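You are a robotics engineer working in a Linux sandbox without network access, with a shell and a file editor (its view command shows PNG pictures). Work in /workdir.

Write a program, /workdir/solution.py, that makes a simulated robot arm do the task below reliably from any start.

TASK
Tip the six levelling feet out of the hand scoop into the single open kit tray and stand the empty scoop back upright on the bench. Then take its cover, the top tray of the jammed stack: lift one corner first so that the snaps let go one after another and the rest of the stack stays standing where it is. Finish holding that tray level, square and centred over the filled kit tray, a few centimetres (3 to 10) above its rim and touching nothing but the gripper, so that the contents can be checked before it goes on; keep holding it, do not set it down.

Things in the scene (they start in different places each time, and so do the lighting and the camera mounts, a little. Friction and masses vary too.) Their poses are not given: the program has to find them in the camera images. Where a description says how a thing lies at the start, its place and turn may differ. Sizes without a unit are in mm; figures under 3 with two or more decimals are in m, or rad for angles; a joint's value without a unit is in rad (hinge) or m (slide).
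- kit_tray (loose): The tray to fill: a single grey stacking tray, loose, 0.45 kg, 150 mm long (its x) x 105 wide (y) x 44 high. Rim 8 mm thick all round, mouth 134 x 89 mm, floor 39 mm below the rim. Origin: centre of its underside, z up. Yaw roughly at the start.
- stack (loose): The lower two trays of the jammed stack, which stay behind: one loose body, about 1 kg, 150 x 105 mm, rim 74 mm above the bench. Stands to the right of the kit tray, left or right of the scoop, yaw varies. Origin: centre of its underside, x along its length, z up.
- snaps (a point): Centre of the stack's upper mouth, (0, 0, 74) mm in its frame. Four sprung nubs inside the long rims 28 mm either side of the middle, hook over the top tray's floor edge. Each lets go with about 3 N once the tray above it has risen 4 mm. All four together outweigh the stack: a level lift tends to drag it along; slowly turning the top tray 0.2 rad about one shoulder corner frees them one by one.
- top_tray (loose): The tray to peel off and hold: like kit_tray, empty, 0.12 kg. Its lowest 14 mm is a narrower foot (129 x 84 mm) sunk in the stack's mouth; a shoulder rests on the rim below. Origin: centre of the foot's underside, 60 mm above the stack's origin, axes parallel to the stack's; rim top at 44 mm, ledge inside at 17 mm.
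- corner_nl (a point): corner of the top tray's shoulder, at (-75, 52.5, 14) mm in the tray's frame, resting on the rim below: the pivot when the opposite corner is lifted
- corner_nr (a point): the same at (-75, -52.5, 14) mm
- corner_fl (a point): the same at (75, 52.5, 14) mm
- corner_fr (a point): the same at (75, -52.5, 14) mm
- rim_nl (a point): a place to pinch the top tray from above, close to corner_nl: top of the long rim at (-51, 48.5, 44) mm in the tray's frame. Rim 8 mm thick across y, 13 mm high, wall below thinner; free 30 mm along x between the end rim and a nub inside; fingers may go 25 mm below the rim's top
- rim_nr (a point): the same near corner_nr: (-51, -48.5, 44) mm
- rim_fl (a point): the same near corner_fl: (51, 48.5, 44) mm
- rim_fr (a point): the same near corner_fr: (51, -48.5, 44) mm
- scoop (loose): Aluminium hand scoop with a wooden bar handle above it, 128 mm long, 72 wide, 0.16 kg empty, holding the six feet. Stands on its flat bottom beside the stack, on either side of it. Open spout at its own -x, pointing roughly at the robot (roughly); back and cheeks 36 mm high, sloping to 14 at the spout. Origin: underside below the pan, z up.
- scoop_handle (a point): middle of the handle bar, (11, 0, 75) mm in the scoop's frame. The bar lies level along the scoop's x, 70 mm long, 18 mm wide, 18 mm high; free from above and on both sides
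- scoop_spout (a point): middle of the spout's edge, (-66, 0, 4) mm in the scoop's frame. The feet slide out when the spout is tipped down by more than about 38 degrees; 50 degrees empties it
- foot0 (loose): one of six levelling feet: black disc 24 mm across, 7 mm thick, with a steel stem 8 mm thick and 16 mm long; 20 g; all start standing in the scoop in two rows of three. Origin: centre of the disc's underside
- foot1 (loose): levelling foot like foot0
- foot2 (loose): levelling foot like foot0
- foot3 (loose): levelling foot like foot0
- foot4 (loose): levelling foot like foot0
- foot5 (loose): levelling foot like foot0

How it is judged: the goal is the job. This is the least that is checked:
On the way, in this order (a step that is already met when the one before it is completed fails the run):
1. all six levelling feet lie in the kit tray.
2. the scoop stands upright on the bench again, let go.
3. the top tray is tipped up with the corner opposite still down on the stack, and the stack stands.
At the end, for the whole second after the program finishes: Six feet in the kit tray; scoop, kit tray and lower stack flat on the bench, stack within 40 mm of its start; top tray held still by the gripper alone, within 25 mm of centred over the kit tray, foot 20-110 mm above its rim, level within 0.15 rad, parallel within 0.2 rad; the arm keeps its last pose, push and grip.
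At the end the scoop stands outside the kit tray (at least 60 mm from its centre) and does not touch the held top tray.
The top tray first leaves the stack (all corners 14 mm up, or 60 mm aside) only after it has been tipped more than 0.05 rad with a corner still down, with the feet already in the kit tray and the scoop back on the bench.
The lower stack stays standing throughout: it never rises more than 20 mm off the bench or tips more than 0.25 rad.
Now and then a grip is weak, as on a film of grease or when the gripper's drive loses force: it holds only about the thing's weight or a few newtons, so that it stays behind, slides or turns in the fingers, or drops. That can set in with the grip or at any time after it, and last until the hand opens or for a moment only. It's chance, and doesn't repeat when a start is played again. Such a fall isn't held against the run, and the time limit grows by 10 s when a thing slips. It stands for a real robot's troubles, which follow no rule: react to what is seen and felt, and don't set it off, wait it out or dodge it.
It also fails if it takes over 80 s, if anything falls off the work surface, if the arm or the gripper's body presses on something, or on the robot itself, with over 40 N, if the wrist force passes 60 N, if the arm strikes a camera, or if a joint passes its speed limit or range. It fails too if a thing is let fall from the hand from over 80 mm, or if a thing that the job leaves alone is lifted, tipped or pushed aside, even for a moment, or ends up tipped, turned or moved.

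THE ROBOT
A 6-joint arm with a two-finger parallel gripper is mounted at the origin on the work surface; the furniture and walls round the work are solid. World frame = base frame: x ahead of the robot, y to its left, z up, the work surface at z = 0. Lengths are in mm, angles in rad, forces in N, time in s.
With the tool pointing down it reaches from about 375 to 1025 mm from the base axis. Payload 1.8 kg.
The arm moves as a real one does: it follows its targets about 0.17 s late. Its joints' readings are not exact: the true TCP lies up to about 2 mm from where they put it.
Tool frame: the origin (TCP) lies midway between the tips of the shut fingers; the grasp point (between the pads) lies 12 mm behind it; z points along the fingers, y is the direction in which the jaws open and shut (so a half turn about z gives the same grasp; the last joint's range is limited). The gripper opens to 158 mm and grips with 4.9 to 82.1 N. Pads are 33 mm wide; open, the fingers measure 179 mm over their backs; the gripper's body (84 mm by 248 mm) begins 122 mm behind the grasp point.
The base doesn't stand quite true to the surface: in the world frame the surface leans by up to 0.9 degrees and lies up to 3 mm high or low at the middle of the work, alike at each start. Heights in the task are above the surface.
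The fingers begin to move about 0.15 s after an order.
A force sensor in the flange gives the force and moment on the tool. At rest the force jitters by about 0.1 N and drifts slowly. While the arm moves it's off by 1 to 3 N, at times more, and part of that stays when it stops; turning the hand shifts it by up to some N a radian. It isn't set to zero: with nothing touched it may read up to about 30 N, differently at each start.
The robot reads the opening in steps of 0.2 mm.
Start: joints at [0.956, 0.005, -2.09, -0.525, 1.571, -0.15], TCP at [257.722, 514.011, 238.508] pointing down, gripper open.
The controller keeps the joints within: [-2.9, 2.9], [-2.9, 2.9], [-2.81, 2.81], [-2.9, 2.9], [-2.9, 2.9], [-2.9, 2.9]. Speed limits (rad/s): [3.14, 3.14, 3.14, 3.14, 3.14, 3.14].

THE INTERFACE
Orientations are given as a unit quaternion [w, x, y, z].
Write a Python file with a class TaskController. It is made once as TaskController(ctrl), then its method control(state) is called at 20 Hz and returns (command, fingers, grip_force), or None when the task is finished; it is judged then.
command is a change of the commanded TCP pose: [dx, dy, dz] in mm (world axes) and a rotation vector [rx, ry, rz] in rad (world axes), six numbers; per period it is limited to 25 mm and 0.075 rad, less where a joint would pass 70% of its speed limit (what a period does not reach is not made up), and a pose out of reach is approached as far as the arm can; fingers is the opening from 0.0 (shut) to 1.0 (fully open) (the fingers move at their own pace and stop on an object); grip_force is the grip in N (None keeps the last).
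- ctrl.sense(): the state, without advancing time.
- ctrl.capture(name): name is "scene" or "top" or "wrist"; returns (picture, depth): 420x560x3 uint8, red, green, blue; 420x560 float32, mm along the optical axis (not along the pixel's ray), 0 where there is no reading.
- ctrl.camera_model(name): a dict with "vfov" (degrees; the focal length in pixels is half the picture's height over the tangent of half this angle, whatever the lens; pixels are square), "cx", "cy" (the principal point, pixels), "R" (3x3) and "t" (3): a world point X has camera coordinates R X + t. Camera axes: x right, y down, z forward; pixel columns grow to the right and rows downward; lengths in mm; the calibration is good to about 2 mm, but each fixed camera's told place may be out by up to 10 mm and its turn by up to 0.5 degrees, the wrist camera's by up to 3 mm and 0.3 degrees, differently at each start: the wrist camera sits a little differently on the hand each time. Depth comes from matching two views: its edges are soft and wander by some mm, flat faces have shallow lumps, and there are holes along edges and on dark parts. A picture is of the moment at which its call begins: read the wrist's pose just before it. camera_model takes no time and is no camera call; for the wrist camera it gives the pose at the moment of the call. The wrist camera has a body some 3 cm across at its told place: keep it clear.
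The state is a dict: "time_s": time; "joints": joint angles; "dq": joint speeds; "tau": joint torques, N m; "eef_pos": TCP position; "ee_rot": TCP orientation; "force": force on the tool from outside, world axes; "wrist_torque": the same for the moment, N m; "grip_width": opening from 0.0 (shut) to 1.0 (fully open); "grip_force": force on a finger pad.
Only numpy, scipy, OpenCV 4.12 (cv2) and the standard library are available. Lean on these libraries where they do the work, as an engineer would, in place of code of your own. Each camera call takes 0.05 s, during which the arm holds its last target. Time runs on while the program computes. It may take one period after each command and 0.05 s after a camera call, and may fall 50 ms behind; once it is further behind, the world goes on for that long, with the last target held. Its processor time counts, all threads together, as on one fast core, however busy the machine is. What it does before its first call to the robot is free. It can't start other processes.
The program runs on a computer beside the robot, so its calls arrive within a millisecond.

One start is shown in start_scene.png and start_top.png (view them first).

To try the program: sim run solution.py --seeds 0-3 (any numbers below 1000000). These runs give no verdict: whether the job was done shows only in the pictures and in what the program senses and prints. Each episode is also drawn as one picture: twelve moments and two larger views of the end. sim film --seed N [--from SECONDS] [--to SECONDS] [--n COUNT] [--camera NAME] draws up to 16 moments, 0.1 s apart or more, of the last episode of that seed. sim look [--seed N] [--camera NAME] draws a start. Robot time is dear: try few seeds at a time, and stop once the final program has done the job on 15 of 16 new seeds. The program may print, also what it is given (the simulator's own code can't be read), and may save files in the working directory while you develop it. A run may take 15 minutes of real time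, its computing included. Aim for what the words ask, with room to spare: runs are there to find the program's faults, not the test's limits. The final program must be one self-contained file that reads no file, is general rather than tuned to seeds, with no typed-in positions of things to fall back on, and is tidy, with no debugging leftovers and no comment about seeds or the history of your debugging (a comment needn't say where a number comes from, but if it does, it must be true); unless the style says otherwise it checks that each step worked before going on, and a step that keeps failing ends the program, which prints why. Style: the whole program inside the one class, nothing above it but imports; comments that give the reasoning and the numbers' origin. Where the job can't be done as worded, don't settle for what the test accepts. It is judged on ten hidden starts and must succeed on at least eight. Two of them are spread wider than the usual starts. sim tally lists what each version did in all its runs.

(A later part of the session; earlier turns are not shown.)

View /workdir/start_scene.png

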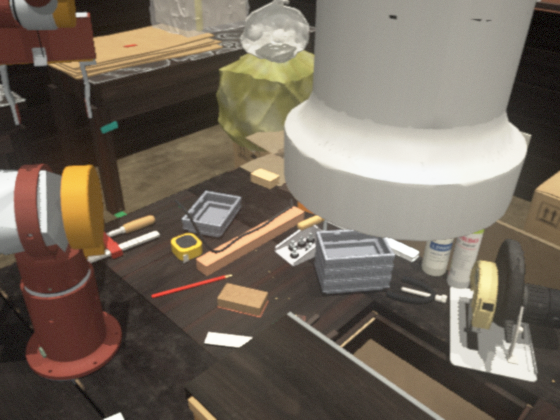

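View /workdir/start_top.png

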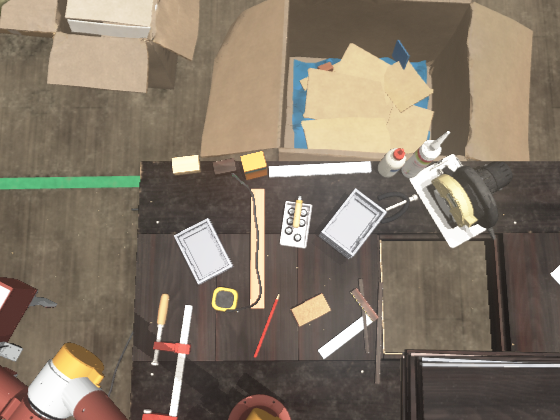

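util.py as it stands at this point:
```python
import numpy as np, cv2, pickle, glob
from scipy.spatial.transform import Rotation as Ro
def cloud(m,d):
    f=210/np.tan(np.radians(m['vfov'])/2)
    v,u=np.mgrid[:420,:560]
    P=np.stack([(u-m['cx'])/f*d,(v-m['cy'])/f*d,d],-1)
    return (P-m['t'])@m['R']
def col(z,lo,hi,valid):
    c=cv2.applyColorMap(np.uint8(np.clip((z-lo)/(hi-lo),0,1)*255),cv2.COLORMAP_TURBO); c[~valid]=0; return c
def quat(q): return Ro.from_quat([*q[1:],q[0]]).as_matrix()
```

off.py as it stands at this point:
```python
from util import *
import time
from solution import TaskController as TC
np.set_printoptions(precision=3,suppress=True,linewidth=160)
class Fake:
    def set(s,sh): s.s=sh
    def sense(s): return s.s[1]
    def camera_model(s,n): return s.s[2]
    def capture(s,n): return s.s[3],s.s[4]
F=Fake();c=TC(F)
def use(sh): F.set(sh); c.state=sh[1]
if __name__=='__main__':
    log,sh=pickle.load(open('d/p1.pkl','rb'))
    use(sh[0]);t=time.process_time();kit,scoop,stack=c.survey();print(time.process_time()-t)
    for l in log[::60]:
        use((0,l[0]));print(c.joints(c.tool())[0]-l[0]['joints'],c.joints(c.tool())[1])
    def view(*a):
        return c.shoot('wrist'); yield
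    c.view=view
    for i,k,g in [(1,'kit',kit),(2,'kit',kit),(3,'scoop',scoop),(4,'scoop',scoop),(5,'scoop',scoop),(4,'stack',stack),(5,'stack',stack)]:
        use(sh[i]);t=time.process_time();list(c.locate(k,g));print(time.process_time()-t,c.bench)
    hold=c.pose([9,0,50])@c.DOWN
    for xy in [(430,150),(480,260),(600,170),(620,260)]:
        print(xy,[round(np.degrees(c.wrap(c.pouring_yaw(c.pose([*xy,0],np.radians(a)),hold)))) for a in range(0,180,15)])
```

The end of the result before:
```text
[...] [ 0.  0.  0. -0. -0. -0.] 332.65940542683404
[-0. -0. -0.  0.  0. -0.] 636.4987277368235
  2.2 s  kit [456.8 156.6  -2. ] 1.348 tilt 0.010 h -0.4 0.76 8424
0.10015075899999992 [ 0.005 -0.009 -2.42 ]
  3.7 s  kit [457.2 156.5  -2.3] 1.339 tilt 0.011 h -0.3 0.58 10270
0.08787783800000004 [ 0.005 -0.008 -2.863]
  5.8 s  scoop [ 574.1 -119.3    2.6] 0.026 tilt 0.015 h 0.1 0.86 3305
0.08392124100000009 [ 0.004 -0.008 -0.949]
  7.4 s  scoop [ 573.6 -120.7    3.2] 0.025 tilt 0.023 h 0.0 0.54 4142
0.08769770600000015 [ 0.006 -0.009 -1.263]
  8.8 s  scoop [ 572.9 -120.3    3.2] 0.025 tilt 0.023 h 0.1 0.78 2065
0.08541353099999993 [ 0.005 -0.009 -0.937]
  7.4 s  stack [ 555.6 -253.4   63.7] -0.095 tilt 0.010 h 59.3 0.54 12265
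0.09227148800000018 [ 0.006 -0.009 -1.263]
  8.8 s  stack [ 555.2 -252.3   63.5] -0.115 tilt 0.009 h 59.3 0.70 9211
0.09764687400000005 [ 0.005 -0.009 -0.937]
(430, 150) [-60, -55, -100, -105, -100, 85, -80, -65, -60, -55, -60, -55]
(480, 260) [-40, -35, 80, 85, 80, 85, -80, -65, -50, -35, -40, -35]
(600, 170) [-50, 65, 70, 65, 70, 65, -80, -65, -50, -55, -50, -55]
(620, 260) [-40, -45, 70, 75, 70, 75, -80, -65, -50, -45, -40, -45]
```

```bash
cd /workdir; cat solution.py devtail.py > dev.py; time sim run dev.py --seeds 0-1
```

```text
seed 0: ran (13.2 s, 1.4 s of it while the program computed)
  peaks (forces smoothed over 0.04 s; joint_speed as a share of its limit): {'wrist_N': 3.81, 'joint_speed': 0.28}
  printed:
      0.0 s  kit [465. 157.  -0.] 1.36 0.88
      0.0 s  scoop [ 585. -119.    5.] 0.00 0.73
      0.0 s  stack [ 564. -254.   67.] -0.10 0.62
      3.4 s  kit [456.7 156.3  -2. ] 1.350 tilt 0.010 h -0.4 0.86 10407
      5.0 s  scoop [ 573.4 -119.4    2.7] 0.021 tilt 0.013 h 0.2 0.91 3198
      5.0 s  clearance 138
      7.4 s  width 17.7
      7.4 s  in hand scoop 4.8 0.097 4195 w 17.7 f 50.0
      8.3 s  in hand scoop 4.8 0.099 4503 w 17.7 f 50.0
      9.1 s  pour yaw 1.52
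     11.8 s  in hand scoop 4.9 0.101 4707 w 17.7 f 50.0
    Traceback (most recent call last):
      File "/workdir/dev.py", line 467, in control
        try: r=super().control(st)
               ~~~~~~~~~~~~~~~^^^^
      File "/workdir/dev.py", line 39, in control
        return next(self.steps, None)
      File "/workdir/dev.py", line 418, in job
        self.in_hand()
        ~~~~~~~~~~~~^^
      File "/workdir/dev.py", line 358, in in_hand
        raise self.Slipped("moved in the fingers")
    program.TaskController.Slipped: moved in the fingers
    
    /workdir/d/r2197268.pkl
seed 1: ran (35.73 s, 1.48 s of it while the program computed)
  peaks (forces smoothed over 0.04 s; joint_speed as a share of its limit): {'wrist_N': 14.82, 'joint_speed': 0.5}
  printed:
      0.0 s  kit [573. 178.  -3.] -0.10 0.81
      0.0 s  scoop [ 543. -110.   -1.] 0.21 0.72
      0.0 s  stack [ 549. -275.   60.] 0.10 0.55
      3.5 s  kit [579.3 164.2  -1.6] -0.123 tilt 0.012 h -0.4 0.87 10660
      5.1 s  scoop [ 546.3 -121.5    2.6] 0.222 tilt 0.015 h 0.2 0.90 3382
      5.1 s  clearance 134
      7.5 s  width 17.7
      7.5 s  in hand scoop 3.2 0.010 4322 w 17.7 f 50.0
      8.3 s  in hand scoop 2.6 0.011 4237 w 17.7 f 50.0
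      9.1 s  pour yaw 5.46
     11.3 s  in hand scoop 2.4 0.010 4173 w 17.7 f 50.0
     14.4 s  in hand scoop 3.4 0.022 4915 w 17.7 f 50.0
     17.2 s  in hand scoop 3.1 0.022 5000 w 17.7 f 50.0
     21.2 s  scoop [ 545.7 -119.8    2. ] 0.218 tilt 0.013 h -0.4 0.91 4018
     22.8 s  kit [579.4 163.8  -1.3] -0.119 tilt 0.012 h -0.2 0.74 8930
     25.0 s  stack [ 551.8 -287.8   64. ] 0.045 tilt 0.010 h 59.2 0.61 16302
     25.0 s  clearance 72
     27.3 s  width 104.9
     27.3 s  in hand tray 3.2 0.007 26854 w 104.9 f 50.0
     27.3 s  peel
     30.7 s  in hand tray 0.7 0.022 26999 w 104.9 f 50.0
     31.7 s  in hand tray 0.8 0.021 26864 w 104.9 f 50.0
     34.3 s  in hand tray 0.9 0.021 26900 w 104.9 f 50.0
     34.3 s  done
    /workdir/d/r2197557.pkl
seed 0 drawn, picture: /workdir/pics/film_4_0.png
seed 1 drawn, picture: /workdir/pics/film_4_1.png
2 run

real	0m51.259s
user	0m0.026s
sys	0m0.009s
```

```bash
cd /workdir; cat > shots.py <<'E'
from util import *
import sys
log,sh=pickle.load(open(sys.argv[1],'rb'))
idx=[int(a) for a in sys.argv[2:]] or range(len(sh))
a=[]
for i in idx:
    n,st,m,im,d=sh[i]; im=im[...,::-1].copy(); cv2.putText(im,f"{i} {st['time_s']:.1f}",(5,410),0,.7,(0,255,255),2); a.append(im)
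while len(a)%3:a.append(a[0]*0)
cv2.imwrite('m.png',np.vstack([np.hstack(a[i:i+3]) for i in range(0,len(a),3)]))
E
cat > tr.py <<'E'
from util import *
import sys
np.set_printoptions(precision=2,suppress=True,linewidth=170)
log,sh=pickle.load(open(sys.argv[1],'rb'))
a,b=float(sys.argv[2]),float(sys.argv[3]);k=int(sys.argv[4]) if len(sys.argv)>4 else 2
for st,T,o in log[::k]:
    if a<=st['time_s']<=b: print(f"{st['time_s']:.2f}",st['eef_pos'],st['eef_pos']-T[:3,3],Ro.from_matrix(quat(st['ee_rot'])@T[:3,:3].T).as_rotvec()*100,'F',st['force'],st['wrist_torque'],f"{st['grip_width']*158:.1f} {st['grip_force']:.1f}")
E
python3 shots.py d/r2197268.pkl 3 5; cp m.png m2.png;python3 shots.py d/r2197557.pkl 3 5 6 7 8 9 10 11 12 13 14 15; python3 tr.py d/r2197557.pkl 25.8 32; echo;  python3 tr.py d/r2197557.pkl 17.5 20;echo; python3 tr.py d/r2197268.pkl 6 8.5
```

View /workdir/m.png

View /workdir/m2.png

View /workdir/pics/film_4_1.png

```text
25.83 [ 551.08 -286.39  143.09] [-0.39  0.77  3.81] [ 0.18 -0.57 -0.36] F [-2.46 -9.29 -3.43] [-0.03  0.08 -0.16] 130.0 0.0
25.93 [ 552.34 -286.11  143.57] [ 0.84  1.12 11.92] [-0.02 -0.77 -0.16] F [-2.95 -8.84 -3.59] [-0.01  0.12 -0.16] 130.0 0.0
26.03 [ 554.32 -286.75  142.18] [ 2.77  0.57 21.56] [-0.29 -1.1  -0.03] F [-2.74 -9.96 -3.25] [ 0.    0.11 -0.17] 130.0 0.0
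26.13 [ 556.42 -288.08  136.89] [ 4.81 -0.64 28.51] [-0.58 -1.46  0.01] F [ -3.23 -10.22  -2.93] [-0.06  0.06 -0.17] 130.0 0.0
26.23 [ 554.79 -286.8   124.21] [ 3.13  0.74 26.85] [-0.27 -1.03  0.03] F [ -1.67 -10.1   -4.55] [-0.01  0.12 -0.18] 130.0 0.0
26.33 [ 553.28 -285.81  110.64] [ 1.6   1.79 20.91] [-0.02 -0.67  0.03] F [-2.07 -8.98 -4.61] [-0.02  0.12 -0.16] 130.0 0.0
26.43 [ 552.95 -285.59   99.6 ] [ 1.25  2.04 12.6 ] [ 0.04 -0.59  0.04] F [ -2.78 -10.3   -5.24] [-0.02  0.09 -0.18] 130.0 0.0
26.53 [ 552.58 -285.36   91.86] [0.89 2.27 4.86] [ 0.09 -0.51  0.04] F [ -3.2  -10.42  -5.25] [-0.03  0.1  -0.17] 130.0 0.0
26.63 [ 552.73 -285.45   88.97] [1.03 2.18 1.97] [ 0.05 -0.57  0.04] F [-2.89 -9.41 -4.27] [-0.03  0.1  -0.17] 130.0 0.0
26.73 [ 553.47 -285.93   89.19] [1.77 1.7  2.19] [-0.11 -0.79  0.05] F [-2.93 -9.78 -3.4 ] [-0.03  0.07 -0.17] 130.0 0.0
26.83 [ 553.45 -286.07   89.23] [1.75 1.55 2.23] [-0.17 -0.8   0.05] F [-2.92 -9.52 -3.55] [-0.03  0.08 -0.17] 130.0 0.0
26.93 [ 553.22 -285.89   89.01] [1.52 1.74 2.01] [-0.14 -0.76  0.05] F [-2.72 -9.69 -3.77] [-0.02  0.1  -0.17] 130.0 0.0
27.03 [ 553.1  -286.05   89.01] [1.4  1.58 2.01] [-0.2  -0.73  0.06] F [-3.15 -9.59 -3.29] [-0.17  0.1  -0.15] 111.5 0.0
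27.13 [ 552.67 -287.25   89.23] [0.97 0.38 2.22] [-0.51 -0.63  0.03] F [ -2.72 -11.96  -3.  ] [-0.52  0.16 -0.13] 104.9 50.0
27.23 [ 552.82 -287.11   89.14] [1.12 0.52 2.13] [-0.36 -0.69  0.01] F [ -4.03 -11.1   -1.23] [ 0.05  0.55 -0.07] 104.9 50.0
27.38 [ 552.88 -287.09   89.15] [1.19 0.53 2.1 ] [-0.38 -0.63  0.05] F [ -4.74 -11.05  -0.78] [-0.21  0.74 -0.06] 104.9 50.0
27.48 [ 552.92 -287.09   89.14] [1.24 0.53 1.93] [-0.29 -0.5   0.05] F [ -4.88 -11.69  -0.67] [-0.28  0.78 -0.05] 104.9 50.0
27.58 [ 552.91 -287.07   89.15] [1.26 0.53 1.69] [-0.2  -0.29  0.05] F [ -3.45 -13.01  -1.13] [-0.78  0.35 -0.09] 104.9 50.0
27.68 [ 552.92 -287.05   89.17] [1.32 0.53 1.38] [-0.13 -0.07  0.05] F [ -4.06 -13.44   0.41] [-0.81  0.61 -0.08] 104.9 50.0
27.78 [ 552.96 -287.01   89.22] [1.4  0.55 0.99] [-0.04  0.14  0.05] F [ -4.53 -13.18   2.61] [-0.75  0.9  -0.06] 104.9 50.0
27.88 [ 552.99 -286.98   89.29] [1.5  0.54 0.53] [0.01 0.38 0.05] F [ -5.07 -12.62   5.5 ] [-0.49  1.4  -0.03] 104.9 50.0
27.98 [ 553.1  -286.88   89.39] [1.69 0.6  0.03] [0.06 0.62 0.09] F [ -5.56 -12.71   6.8 ] [-0.41  1.61 -0.1 ] 104.9 50.0
28.08 [ 553.27 -286.75   89.43] [ 1.95  0.68 -0.61] [0.12 0.84 0.09] F [ -6.16 -12.19  10.42] [-0.19  2.02 -0.16] 104.9 50.0
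28.18 [ 553.43 -286.35   89.56] [ 2.23  1.03 -1.23] [0.21 1.03 0.2 ] F [ -4.05 -13.13   6.89] [-0.59  1.45 -0.11] 104.9 50.0
28.28 [ 553.48 -285.58   89.77] [ 2.4   1.74 -1.83] [0.35 1.22 0.33] F [ -2.23 -14.18   4.38] [-0.87  1.04 -0.07] 104.9 50.0
28.38 [ 553.48 -284.81   90.19] [ 2.53  2.44 -2.27] [0.47 1.4  0.44] F [ -2.36 -14.59   3.82] [-0.78  1.05 -0.07] 104.9 50.0
28.48 [ 553.32 -283.79   90.53] [ 2.53  3.38 -2.83] [0.61 1.59 0.56] F [ -2.   -14.09   1.93] [-0.91  0.84 -0.06] 104.9 50.0
28.58 [ 553.05 -282.91   90.89] [ 2.44  4.19 -3.42] [0.7  1.8  0.68] F [ -2.12 -13.97   1.22] [-0.86  0.98 -0.05] 104.9 50.0
28.68 [ 552.66 -282.04   91.28] [ 2.23  4.96 -3.99] [0.91 1.93 0.7 ] F [ -2.23 -12.7   -0.66] [-0.79  0.95 -0.03] 104.9 50.0
28.78 [ 551.56 -281.93   92.07] [ 1.32  4.98 -4.18] [1.11 2.   0.53] F [ -1.28 -13.09  -3.42] [-0.85  0.78 -0.06] 104.9 50.0
28.88 [ 550.46 -281.5    92.8 ] [ 0.44  5.3  -4.44] [1.41 2.03 0.36] F [ -2.42 -11.87  -6.14] [-0.45  0.88 -0.08] 104.9 50.0
28.98 [ 549.77 -281.6    93.89] [-0.03  5.1  -4.33] [1.54 1.99 0.19] F [ -2.43 -11.07  -9.45] [-0.28  0.74 -0.13] 104.9 50.0
29.08 [ 551.95 -282.02   97.41] [ 2.37  4.58 -1.77] [1.53 1.21 0.1 ] F [-1.67 -8.78 -7.09] [ 0.3   0.23 -0.25] 104.9 50.0
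29.18 [ 552.6  -282.6    99.78] [ 3.24  3.88 -0.34] [1.28 0.95 0.21] F [-2.97 -7.24 -4.64] [ 0.52  0.2  -0.13] 104.9 50.0
29.28 [ 551.66 -283.77  101.  ] [ 2.54  2.61 -0.03] [0.95 1.07 0.09] F [-4.14 -7.15 -3.01] [ 0.57  0.59 -0.21] 104.9 50.0
29.38 [ 551.22 -283.97  101.95] [2.33 2.31 0.05] [0.88 1.02 0.1 ] F [-3.62 -6.96 -3.22] [ 0.52  0.44 -0.15] 104.9 50.0
29.48 [ 550.54 -284.85  102.76] [1.87 1.32 0.05] [0.71 1.04 0.01] F [-2.92 -8.65 -4.82] [ 0.28  0.31 -0.14] 104.9 50.0
29.58 [ 549.63 -284.77  102.98] [ 1.17  1.3  -0.48] [ 0.66  1.12 -0.02] F [-2.61 -9.51 -5.78] [ 0.17  0.44 -0.18] 104.9 50.0
29.68 [ 549.57 -284.68  103.93] [ 1.31  1.29 -0.23] [ 0.6   0.95 -0.01] F [-2.49 -8.95 -6.  ] [ 0.16  0.43 -0.17] 104.9 50.0
29.78 [ 549.5  -284.63  104.85] [1.43 1.26 0.08] [ 0.52  0.77 -0.  ] F [-3.67 -9.33 -5.82] [ 0.15  0.45 -0.18] 104.9 50.0
29.88 [ 549.36 -284.42  105.56] [1.45 1.39 0.24] [0.46 0.61 0.02] F [-3.08 -9.24 -5.95] [ 0.17  0.47 -0.18] 104.9 50.0
29.98 [ 549.23 -284.25  106.21] [1.46 1.5  0.43] [0.4  0.43 0.03] F [-2.97 -9.31 -6.04] [ 0.17  0.47 -0.18] 104.9 50.0
30.08 [ 549.1  -284.12  106.79] [1.45 1.57 0.65] [0.32 0.25 0.04] F [-3.57 -9.48 -5.39] [ 0.16  0.48 -0.18] 104.9 50.0
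30.18 [ 548.99 -284.04  107.33] [1.43 1.62 0.91] [0.23 0.05 0.05] F [-3.83 -8.92 -6.02] [ 0.18  0.51 -0.18] 104.9 50.0
30.28 [ 548.9  -283.98  107.8 ] [1.41 1.64 1.18] [ 0.14 -0.16  0.05] F [-3.25 -9.06 -5.89] [ 0.18  0.51 -0.17] 104.9 50.0
30.38 [ 548.83 -283.93  108.14] [1.36 1.67 1.43] [ 0.05 -0.37  0.06] F [-3.21 -8.7  -5.54] [ 0.19  0.51 -0.17] 104.9 50.0
30.48 [ 548.78 -283.91  108.4 ] [1.31 1.69 1.67] [-0.04 -0.57  0.06] F [-2.87 -8.43 -5.91] [ 0.2   0.52 -0.17] 104.9 50.0
30.58 [ 548.75 -283.89  108.53] [1.29 1.71 1.81] [-0.09 -0.69  0.06] F [-2.8  -8.49 -5.42] [ 0.2   0.53 -0.17] 104.9 50.0
30.68 [ 548.76 -283.9   108.59] [1.3  1.7  1.87] [-0.1  -0.73  0.06] F [-2.8  -8.27 -5.91] [ 0.19  0.52 -0.15] 104.9 50.0
30.83 [ 548.76 -283.89  108.6 ] [1.3  1.72 0.93] [-0.11 -0.74  0.07] F [-2.8  -8.64 -5.8 ] [ 0.19  0.52 -0.17] 104.9 50.0
30.93 [ 548.76 -283.89  108.6 ] [ 1.29  1.72 -1.81] [-0.11 -0.74  0.06] F [-2.79 -8.5  -5.82] [ 0.2   0.52 -0.16] 104.9 50.0
31.03 [ 548.67 -283.93  109.1 ] [ 1.2   1.68 -5.55] [-0.14 -0.78  0.05] F [-3.43 -8.85 -7.12] [ 0.21  0.57 -0.18] 104.9 50.0
31.13 [ 549.21 -284.26  112.65] [ 1.75  1.34 -7.28] [-0.33 -1.05  0.06] F [-2.69 -9.48 -5.36] [ 0.14  0.43 -0.17] 104.9 50.0
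31.23 [ 547.32 -282.81  114.77] [ -0.14   2.79 -10.9 ] [ 0.01 -0.6   0.06] F [-3.64 -8.77 -5.95] [ 0.22  0.55 -0.17] 104.9 50.0
31.33 [ 546.62 -282.31  119.29] [ -0.85   3.29 -11.97] [ 0.12 -0.44  0.06] F [-3.92 -9.14 -6.59] [ 0.22  0.58 -0.19] 104.9 50.0
31.43 [ 547.58 -283.08  126.  ] [  0.11   2.53 -10.07] [-0.02 -0.62  0.06] F [-3.65 -9.52 -3.98] [ 0.17  0.52 -0.17] 104.9 50.0
31.53 [ 548.25 -283.5   132.17] [ 0.79  2.11 -7.44] [-0.09 -0.72  0.07] F [-3.21 -9.01 -6.03] [ 0.19  0.51 -0.18] 104.9 50.0
31.63 [ 548.42 -283.66  137.05] [ 0.96  1.95 -4.43] [-0.1  -0.73  0.06] F [-2.93 -8.93 -5.73] [ 0.19  0.51 -0.16] 104.9 50.0
31.73 [ 548.58 -283.76  140.67] [ 1.06  1.08 -1.05] [-0.13 -0.78  0.09] F [-4.18 -9.53 -4.93] [ 0.19  0.52 -0.18] 104.9 50.0
31.88 [ 548.56 -283.76  142.85] [ 0.61 -5.    1.15] [-0.21 -1.01  0.3 ] F [-3.86 -9.32 -5.52] [ 0.18  0.5  -0.18] 104.9 50.0
31.98 [ 548.1  -283.44  142.93] [ -0.71 -16.69   1.27] [-0.34 -1.42  0.65] F [-3.52 -8.85 -6.16] [ 0.19  0.54 -0.15] 104.9 50.0

17.56 [ 558.56 -119.7   120.36] [ 3.76  1.17 35.8 ] [-0.42 -1.38  0.1 ] F [-1.76 -9.11 -4.94] [-0.09  0.09 -0.16] 17.7 50.0
17.66 [ 556.95 -119.15  104.67] [ 2.15  1.73 33.31] [-0.21 -0.93  0.11] F [-3.22 -9.28 -6.02] [ 0.01  0.15 -0.16] 17.7 50.0
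17.76 [ 556.83 -119.38   89.44] [ 2.03  1.49 25.53] [-0.19 -0.82  0.09] F [-2.22 -9.51 -5.4 ] [-0.04  0.1  -0.15] 17.7 50.0
17.86 [ 556.13 -119.16   76.07] [ 1.33  1.71 13.13] [-0.1  -0.6   0.08] F [-0.4  -9.37 -5.57] [-0.02  0.1  -0.16] 17.7 50.0
17.96 [ 555.68 -119.05   68.05] [0.88 1.82 5.11] [-0.03 -0.5   0.07] F [-2.34 -9.44 -7.47] [-0.04  0.12 -0.17] 17.7 50.0
18.06 [ 556.39 -119.12   66.  ] [1.59 1.75 3.06] [-0.03 -0.71  0.07] F [-1.79 -9.36 -5.88] [-0.02  0.1  -0.16] 17.7 50.0
18.16 [ 556.98 -119.39   65.91] [2.18 1.48 3.05] [-0.08 -0.9   0.05] F [ -1.95 -10.27  -5.33] [-0.05  0.1  -0.17] 17.7 50.0
18.26 [ 556.66 -119.28   65.45] [1.86 1.6  3.25] [-0.04 -0.85  0.04] F [ -1.61 -10.11  -5.32] [-0.03  0.12 -0.17] 17.7 50.0
18.36 [ 556.46 -119.24   64.97] [1.66 1.63 4.  ] [-0.02 -0.82  0.03] F [ -2.1  -10.04  -5.23] [-0.04  0.09 -0.17] 17.7 50.0
18.46 [ 556.36 -119.22   64.1 ] [1.56 1.65 4.78] [ 0.   -0.79  0.02] F [ -2.47 -10.42  -4.99] [-0.04  0.11 -0.17] 17.7 50.0
18.56 [ 556.19 -119.17   62.68] [1.38 1.71 5.24] [ 0.03 -0.75  0.02] F [ -2.44 -10.28  -5.56] [-0.03  0.1  -0.17] 17.7 50.0
18.66 [ 556.06 -119.14   60.91] [1.26 1.74 5.35] [ 0.04 -0.71  0.02] F [ -1.74 -10.08  -5.39] [-0.03  0.1  -0.17] 17.7 50.0
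18.76 [ 555.99 -119.1    58.98] [1.19 1.77 5.08] [ 0.05 -0.69  0.02] F [ -1.67 -10.25  -5.39] [-0.04  0.1  -0.17] 17.7 50.0
18.86 [ 555.94 -119.09   57.09] [1.14 1.78 4.41] [ 0.06 -0.67  0.02] F [ -1.92 -10.06  -5.1 ] [-0.04  0.11 -0.16] 17.7 50.0
18.96 [ 555.91 -119.08   55.45] [1.11 1.8  3.42] [ 0.06 -0.66  0.01] F [ -1.57 -10.48  -5.56] [-0.03  0.09 -0.17] 17.7 50.0
19.06 [ 556.56 -119.24   54.84] [1.76 1.63 2.9 ] [ 0.03 -0.83  0.02] F [ -2.29 -10.35  -3.89] [ 0.03  0.13 -0.17] 17.7 50.0
19.16 [ 557.11 -119.4    54.7 ] [2.31 1.47 2.76] [-0.01 -0.98  0.02] F [ -3.2  -10.37  -1.29] [ 0.09  0.21 -0.15] 17.7 50.0
19.26 [ 557.28 -119.45   54.65] [2.48 1.42 2.71] [-0.02 -1.01  0.02] F [ -3.18 -10.42  -0.15] [ 0.13  0.24 -0.16] 17.7 50.0
19.36 [ 557.33 -119.47   54.63] [2.53 1.4  2.69] [-0.02 -1.02  0.02] F [-3.19 -9.94  0.57] [ 0.14  0.28 -0.16] 17.7 50.0
19.46 [ 556.38 -119.25   53.75] [1.58 1.62 1.81] [ 0.01 -0.8   0.02] F [ -1.07 -10.77  -3.16] [-0.06  0.04 -0.18] 24.2 0.0
19.56 [ 555.11 -118.73   52.57] [ 0.31  2.15 -0.72] [ 0.11 -0.55  0.02] F [ -2.05 -10.11  -4.35] [-0.02  0.11 -0.17] 41.1 0.0
19.66 [ 555.27 -118.87   52.72] [  0.46   2.01 -11.01] [ 0.09 -0.58  0.01] F [ -2.71 -10.15  -3.62] [-0.04  0.09 -0.16] 43.7 0.0
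19.76 [ 554.26 -118.56   52.93] [ -0.54   2.31 -29.6 ] [ 0.21 -0.31 -0.01] F [ -0.86 -10.43  -5.37] [-0.04 -0.01 -0.17] 50.4 0.0
19.86 [ 550.56 -116.91   60.17] [ -4.24   3.96 -45.8 ] [0.52 0.46 0.02] F [-2.49 -9.69 -6.99] [ 0.03  0.16 -0.17] 76.5 0.0
19.96 [ 550.93 -117.5    77.8 ] [ -3.87   3.38 -51.61] [ 0.42  0.37 -0.02] F [-2.19 -9.67 -4.82] [-0.11  0.09 -0.16] 106.0 0.0

6.09 [ 584.12 -117.53  109.01] [ 2.24  0.96 17.03] [-0.1  -0.99 -0.01] F [  9.8    6.11 -16.17] [ 0.07 -0.24 -0.08] 44.0 0.0
6.19 [ 586.62 -117.97  105.62] [ 4.67  0.61 25.58] [-0.28 -1.4   0.05] F [  9.8    4.74 -15.07] [ 0.03 -0.27 -0.07] 44.0 0.0
6.29 [ 587.06 -118.04   96.64] [ 5.05  0.63 28.52] [-0.32 -1.43  0.06] F [  9.17   4.37 -14.09] [ 0.04 -0.29 -0.08] 44.0 0.0
6.39 [ 584.63 -117.14   82.85] [ 2.57  1.61 24.3 ] [-0.11 -0.84  0.06] F [  9.31   5.02 -16.58] [ 0.05 -0.21 -0.07] 44.0 0.0
6.49 [ 584.41 -117.1    71.06] [ 2.32  1.68 17.83] [-0.07 -0.74  0.06] F [  8.87   5.44 -16.89] [ 0.04 -0.27 -0.07] 44.0 0.0
6.59 [ 583.92 -116.96   61.37] [1.82 1.83 8.82] [-0.03 -0.62  0.05] F [  9.43   5.22 -17.05] [ 0.04 -0.27 -0.07] 44.0 0.0
6.69 [ 583.17 -116.69   55.59] [1.07 2.1  3.04] [ 0.01 -0.5   0.05] F [ 10.53   5.97 -16.61] [ 0.06 -0.25 -0.07] 44.0 0.0
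6.79 [ 583.72 -116.83   54.62] [1.62 1.96 2.07] [-0.06 -0.7   0.06] F [  9.51   5.65 -16.26] [ 0.05 -0.25 -0.07] 44.0 0.0
6.89 [ 584.12 -116.99   54.84] [2.02 1.8  2.29] [-0.11 -0.85  0.06] F [  9.59   5.66 -15.7 ] [ 0.06 -0.25 -0.07] 44.0 0.0
6.99 [ 583.82 -117.     54.66] [1.72 1.8  2.11] [-0.13 -0.8   0.06] F [  9.65   5.92 -16.11] [ 0.06 -0.24 -0.06] 44.0 0.0
7.09 [ 583.68 -116.92   54.56] [1.58 1.87 2.02] [-0.13 -0.78  0.06] F [  9.07   5.94 -16.35] [ 0.05 -0.23 -0.06] 37.5 0.0
7.19 [ 583.57 -117.09   54.54] [1.47 1.71 1.99] [-0.13 -0.77  0.04] F [ 10.32   6.23 -16.72] [ 0.1  -0.29 -0.07] 17.7 50.0
7.29 [ 583.61 -117.01   54.52] [1.51 1.79 1.97] [-0.15 -0.77  0.07] F [  8.83   6.53 -14.92] [ 0.15 -0.04 -0.06] 17.7 50.0
7.39 [ 583.72 -117.07   54.51] [1.62 1.72 1.51] [-0.18 -0.79  0.06] F [  8.93   5.97 -13.35] [ 0.11 -0.01 -0.08] 17.7 50.0
7.60 [ 583.8  -117.11   54.52] [ 1.7   1.69 -1.73] [-0.18 -0.8   0.06] F [  9.04   5.9  -13.11] [ 0.11  0.   -0.08] 17.7 50.0
7.70 [ 583.79 -117.1    54.51] [ 1.69  1.7  -6.33] [-0.18 -0.8   0.06] F [  9.07   5.92 -13.04] [ 0.12 -0.   -0.08] 17.7 50.0
7.80 [ 582.27 -116.73   54.63] [ 0.18  2.06 -9.46] [-0.05 -0.43  0.04] F [ 10.65   5.81 -18.84] [-0.01 -0.37 -0.07] 17.7 50.0
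7.90 [ 580.35 -115.63   57.39] [-1.75  3.17 -7.16] [0.16 0.   0.08] F [  9.76   6.77 -19.1 ] [ 0.13 -0.25 -0.07] 17.7 50.0
8.00 [ 581.02 -116.21   62.01] [-1.08  2.59 -2.54] [-0.02 -0.33  0.05] F [  9.65   4.95 -17.78] [-0.02 -0.33 -0.07] 17.7 50.0
8.10 [ 580.17 -115.7    62.93] [-1.92  3.09 -1.62] [ 0.06 -0.18  0.07] F [  9.99   6.3  -18.72] [ 0.08 -0.23 -0.07] 17.7 50.0
8.20 [ 581.13 -116.15   64.07] [-0.96  2.65 -0.48] [ 0.   -0.33  0.06] F [  9.55   5.56 -18.69] [ 0.05 -0.28 -0.08] 17.7 50.0
8.30 [ 582.41 -116.63   65.22] [ 0.32  2.19 -0.04] [-0.06 -0.56 -0.05] F [  9.99   5.14 -18.49] [ 0.02 -0.29 -0.07] 17.7 50.0
8.45 [ 582.66 -116.64   65.51] [ 0.69  2.37 -5.28] [ 0.11 -0.58 -0.85] F [  9.33   5.56 -18.26] [ 0.04 -0.26 -0.08] 17.7 50.0
```

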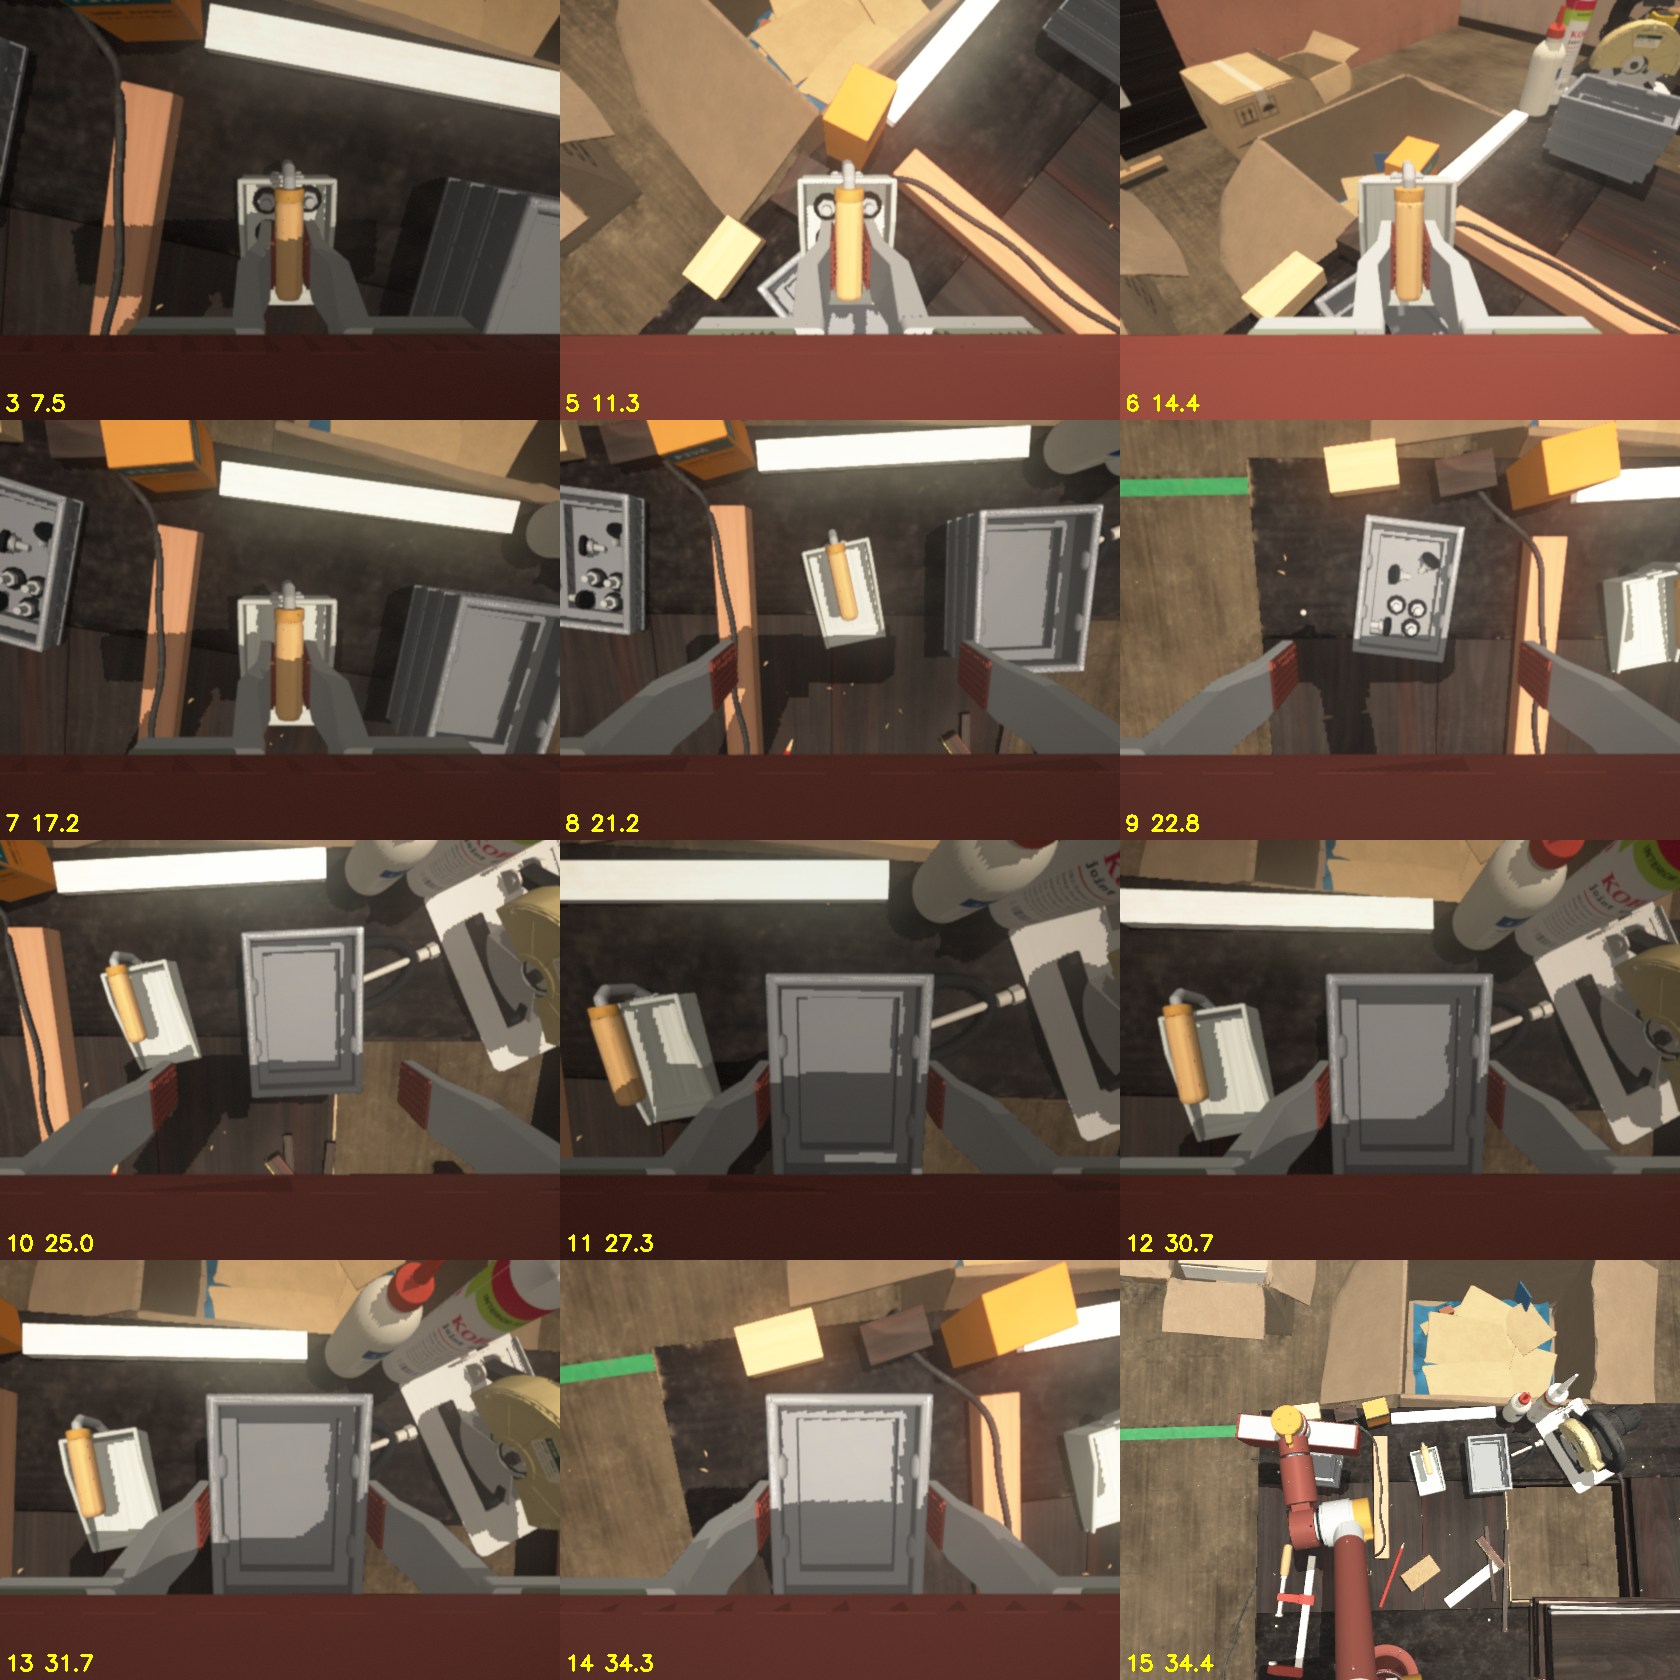

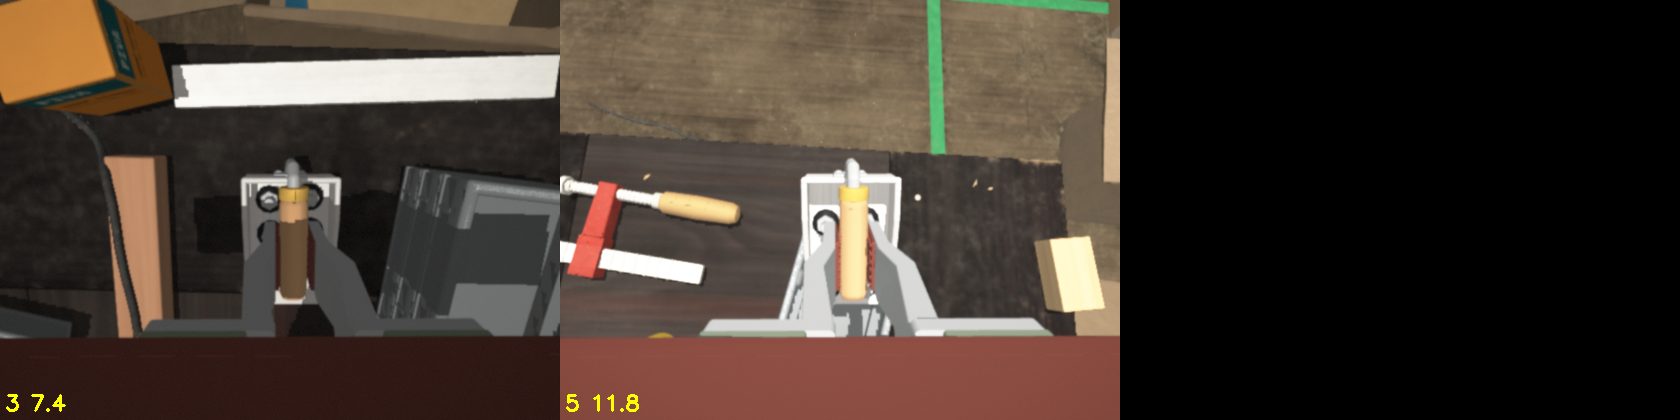

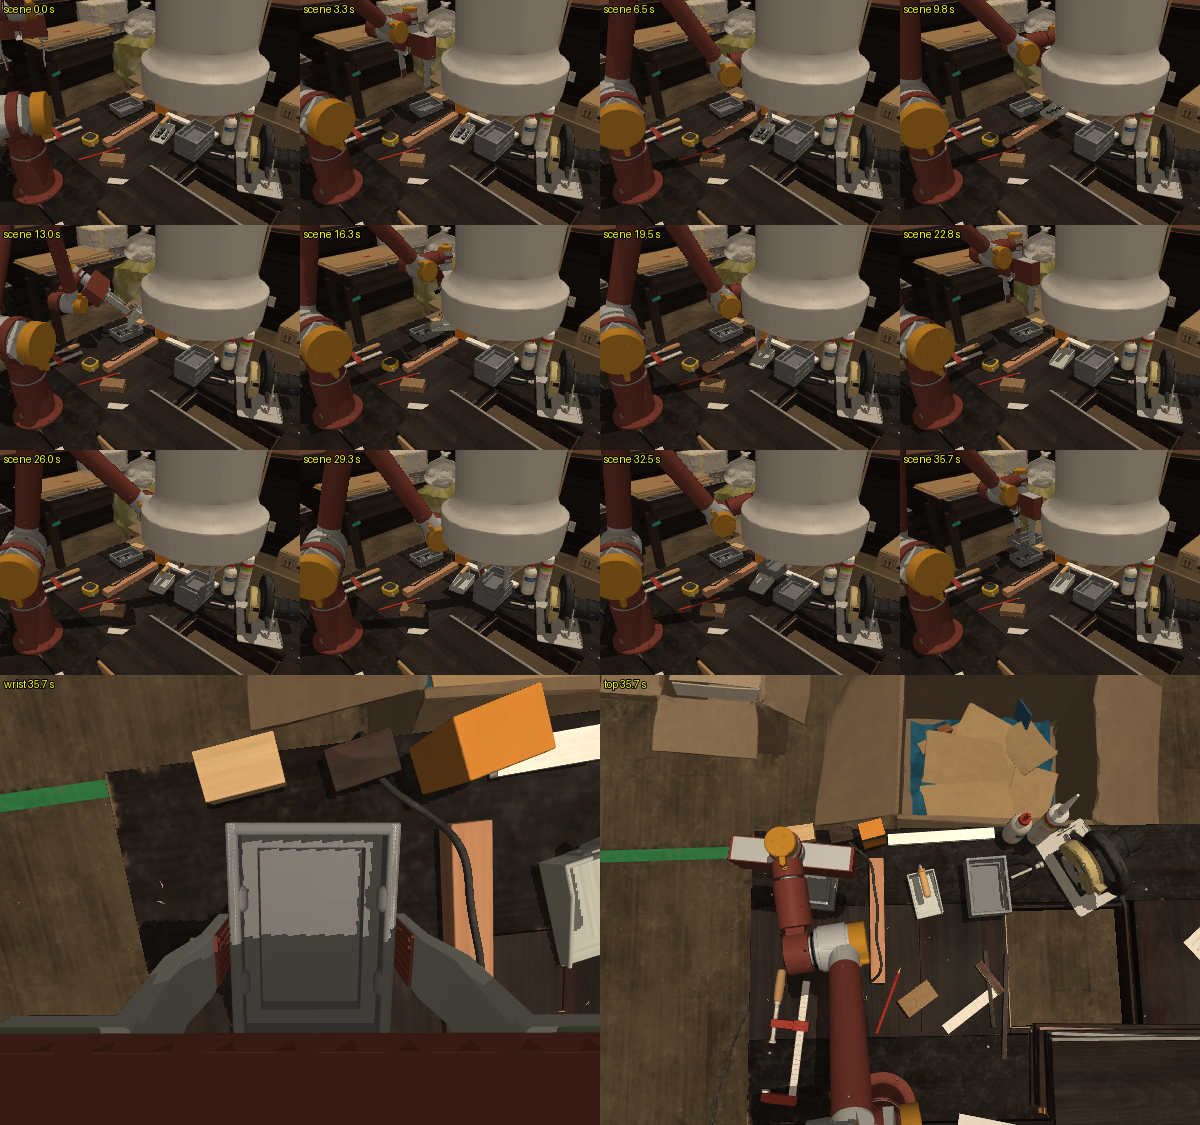

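```bash
cd /workdir; sim film --seed 1 --from 27.4 --to 32 --n 12; cat > t1.py <<'E'
from off import *
for f,ref,others,kind,g in [('d/r2197557.pkl',3,[4,5,6,7],'scoop',50),('d/r2197268.pkl',3,[4,5],'scoop',50),('d/r2197557.pkl',11,[12,13,14],'tray',23)]:
    log,sh=pickle.load(open(f,'rb'));use(sh[ref])
    T=c.tool()@np.linalg.inv(c.pose([9 if kind=='scoop' else 0,0,g+2])@c.DOWN)
    d=sh[ref][4];p=c.local(T,cloud(sh[ref][2],d).reshape(-1,3))
    m=(c.distance(kind,p)<5)&(np.hypot(*np.gradient(d))<3).ravel()&(d.ravel()>0)
    if kind=='scoop': m&=(p[:,2]>60)
    for o in others:
        e=(sh[o][4]-d).ravel()[m&(sh[o][4].ravel()>0)];print(kind,m.sum(),len(e),np.median(e),np.percentile(abs(e),[50,75,90,95]))
log,sh=pickle.load(open('d/r2197557.pkl','rb'))
use(sh[0]);c.survey();H=c.relief
cv2.imwrite('m.png',cv2.resize(col(np.nan_to_num(H,neginf=0),-10,60,np.isfinite(H))[::-1,::-1],None,fx=4,fy=4,interpolation=0))
P=cloud(sh[0][2],sh[0][4])[sh[0][4]>0];k=(P[:,0]>200)&(P[:,0]<430)&(P[:,1]>-20)&(P[:,1]<300)&(P[:,2]>60);print(P[k].round()[::3])
E
python3 t1.py
```

View /workdir/m.png

```text
picture: /workdir/pics/part_0_1.png
scoop 2949 2936 -0.019607544 [0.662 1.125 1.622 1.917]
scoop 2949 2933 0.020523071 [0.644 1.103 1.589 1.927]
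scoop 2949 2937 0.12388611 [0.65  1.129 1.603 1.893]
scoop 2949 2938 0.095695496 [0.657 1.108 1.593 1.883]
scoop 2964 2955 -0.0027770996 [0.647 1.065 1.538 1.85 ]
scoop 2964 2958 -0.030952454 [0.634 1.074 1.561 1.897]
tray 27183 27075 0.11135864 [0.922 1.563 2.197 2.601]
tray 27183 27061 0.11857605 [0.912 1.541 2.217 2.634]
tray 27183 27056 0.12808228 [0.92  1.541 2.19  2.574]
  0.0 s  kit [573. 178.  -3.] -0.10 0.81
  0.0 s  scoop [ 543. -110.   -1.] 0.21 0.72
  0.0 s  stack [ 549. -275.   60.] 0.10 0.55
[[323.  24.  63.]
 [318.  29.  63.]
 [316.  31.  66.]
 ...
 [200. 289. 582.]
 [200. 281. 585.]
 [200. 275. 583.]]
```

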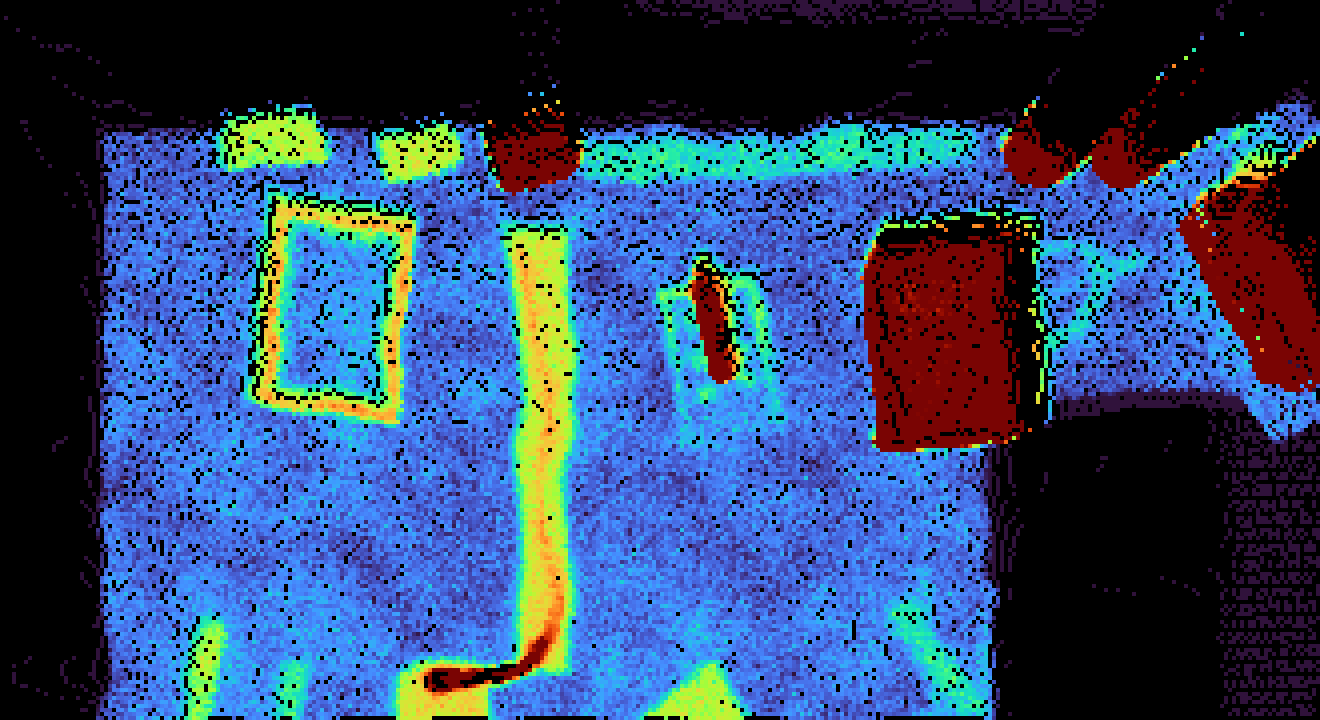

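View /workdir/pics/part_0_1.png

```bash
cd /workdir; cat > t2.py <<'E'
from off import *
log,sh=pickle.load(open('d/r2197557.pkl','rb'))
for i in (0,15):
  P=cloud(sh[i][2],sh[i][4])[sh[i][4]>0];k=(P[:,0]>230)&(P[:,0]<400)&(P[:,1]>-20)&(P[:,1]<200)&(P[:,2]>75)&(P[:,2]<400);print(P[k].round()[::max(1,k.sum()//20)])
log,sh=pickle.load(open('d/p1.pkl','rb'))
for i in (1,):
  P=cloud(sh[i][2],sh[i][4])[sh[i][4]>0];k=(P[:,0]>230)&(P[:,0]<400)&(P[:,1]>-20)&(P[:,1]<200)&(P[:,2]>55)&(P[:,2]<190);print(P[k].round()[::max(1,k.sum()//10)])
cv2.imwrite('m.png',cv2.resize(np.hstack([sh[i][3][130:300,60:300,::-1] for i in (7,10)]),None,fx=3,fy=3))
E
python3 t2.py
```

View /workdir/m.png

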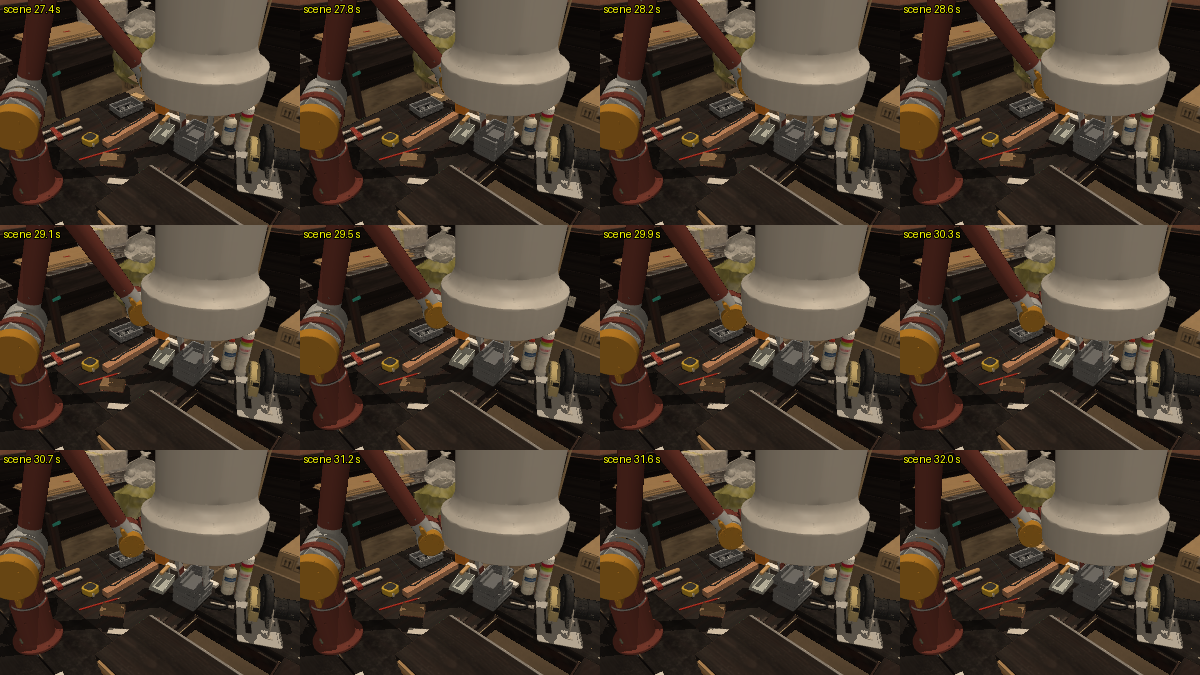

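```text
[[316.  26.  76.]
 [314.  28.  78.]
 [309.  39.  77.]
 [309.  33.  82.]
 [306.  44.  78.]
 [306.  38.  85.]
 [305.  94.  83.]
 [305.  89.  89.]
 [305.  84.  81.]
 [304.  56.  93.]
 [304.  50.  98.]
 [304.  45.  94.]
 [303.  92. 110.]
 [303.  86. 122.]
 [303.  82. 114.]
 [303.  77. 113.]
 [302.  57. 108.]
 [302.  53.  95.]
 [301.  49.  77.]
 [301.  93. 124.]
 [301.  87. 132.]
 [301.  83. 127.]
 [300.  79. 121.]
 [298.  93. 121.]
 [298.  88. 123.]
 [298.  85. 106.]
 [295.  90.  98.]]
[[375.  27. 360.]
 [343. 126. 361.]
 [341. 135. 341.]
 [341. 129. 322.]
 [339. 133. 366.]
 [341. 154. 158.]
 [338. 117. 365.]
 [338. 149. 243.]
 [338. 149. 162.]
 [336. 112. 377.]
 [335. 140. 397.]
 [336. 169.  87.]
 [335. 123. 289.]
 [333. 149. 106.]
 [313.  26.  77.]
 [307.  50.  97.]
 [310. 110. 310.]
 [304.  43.  87.]
 [302. 132. 149.]
 [298. 130. 162.]
 [294. 126. 191.]
 [290. 123. 222.]]
[[399.  37.  63.]
 [334.   5.  59.]
 [331.   4.  63.]
 [329.   7.  69.]
 [328.   7.  73.]
 [323.   9.  72.]
 [324.  11.  79.]
 [308.   4.  61.]
 [321.  11.  86.]
 [344. 174. 125.]
 [384.  36. 187.]]
```

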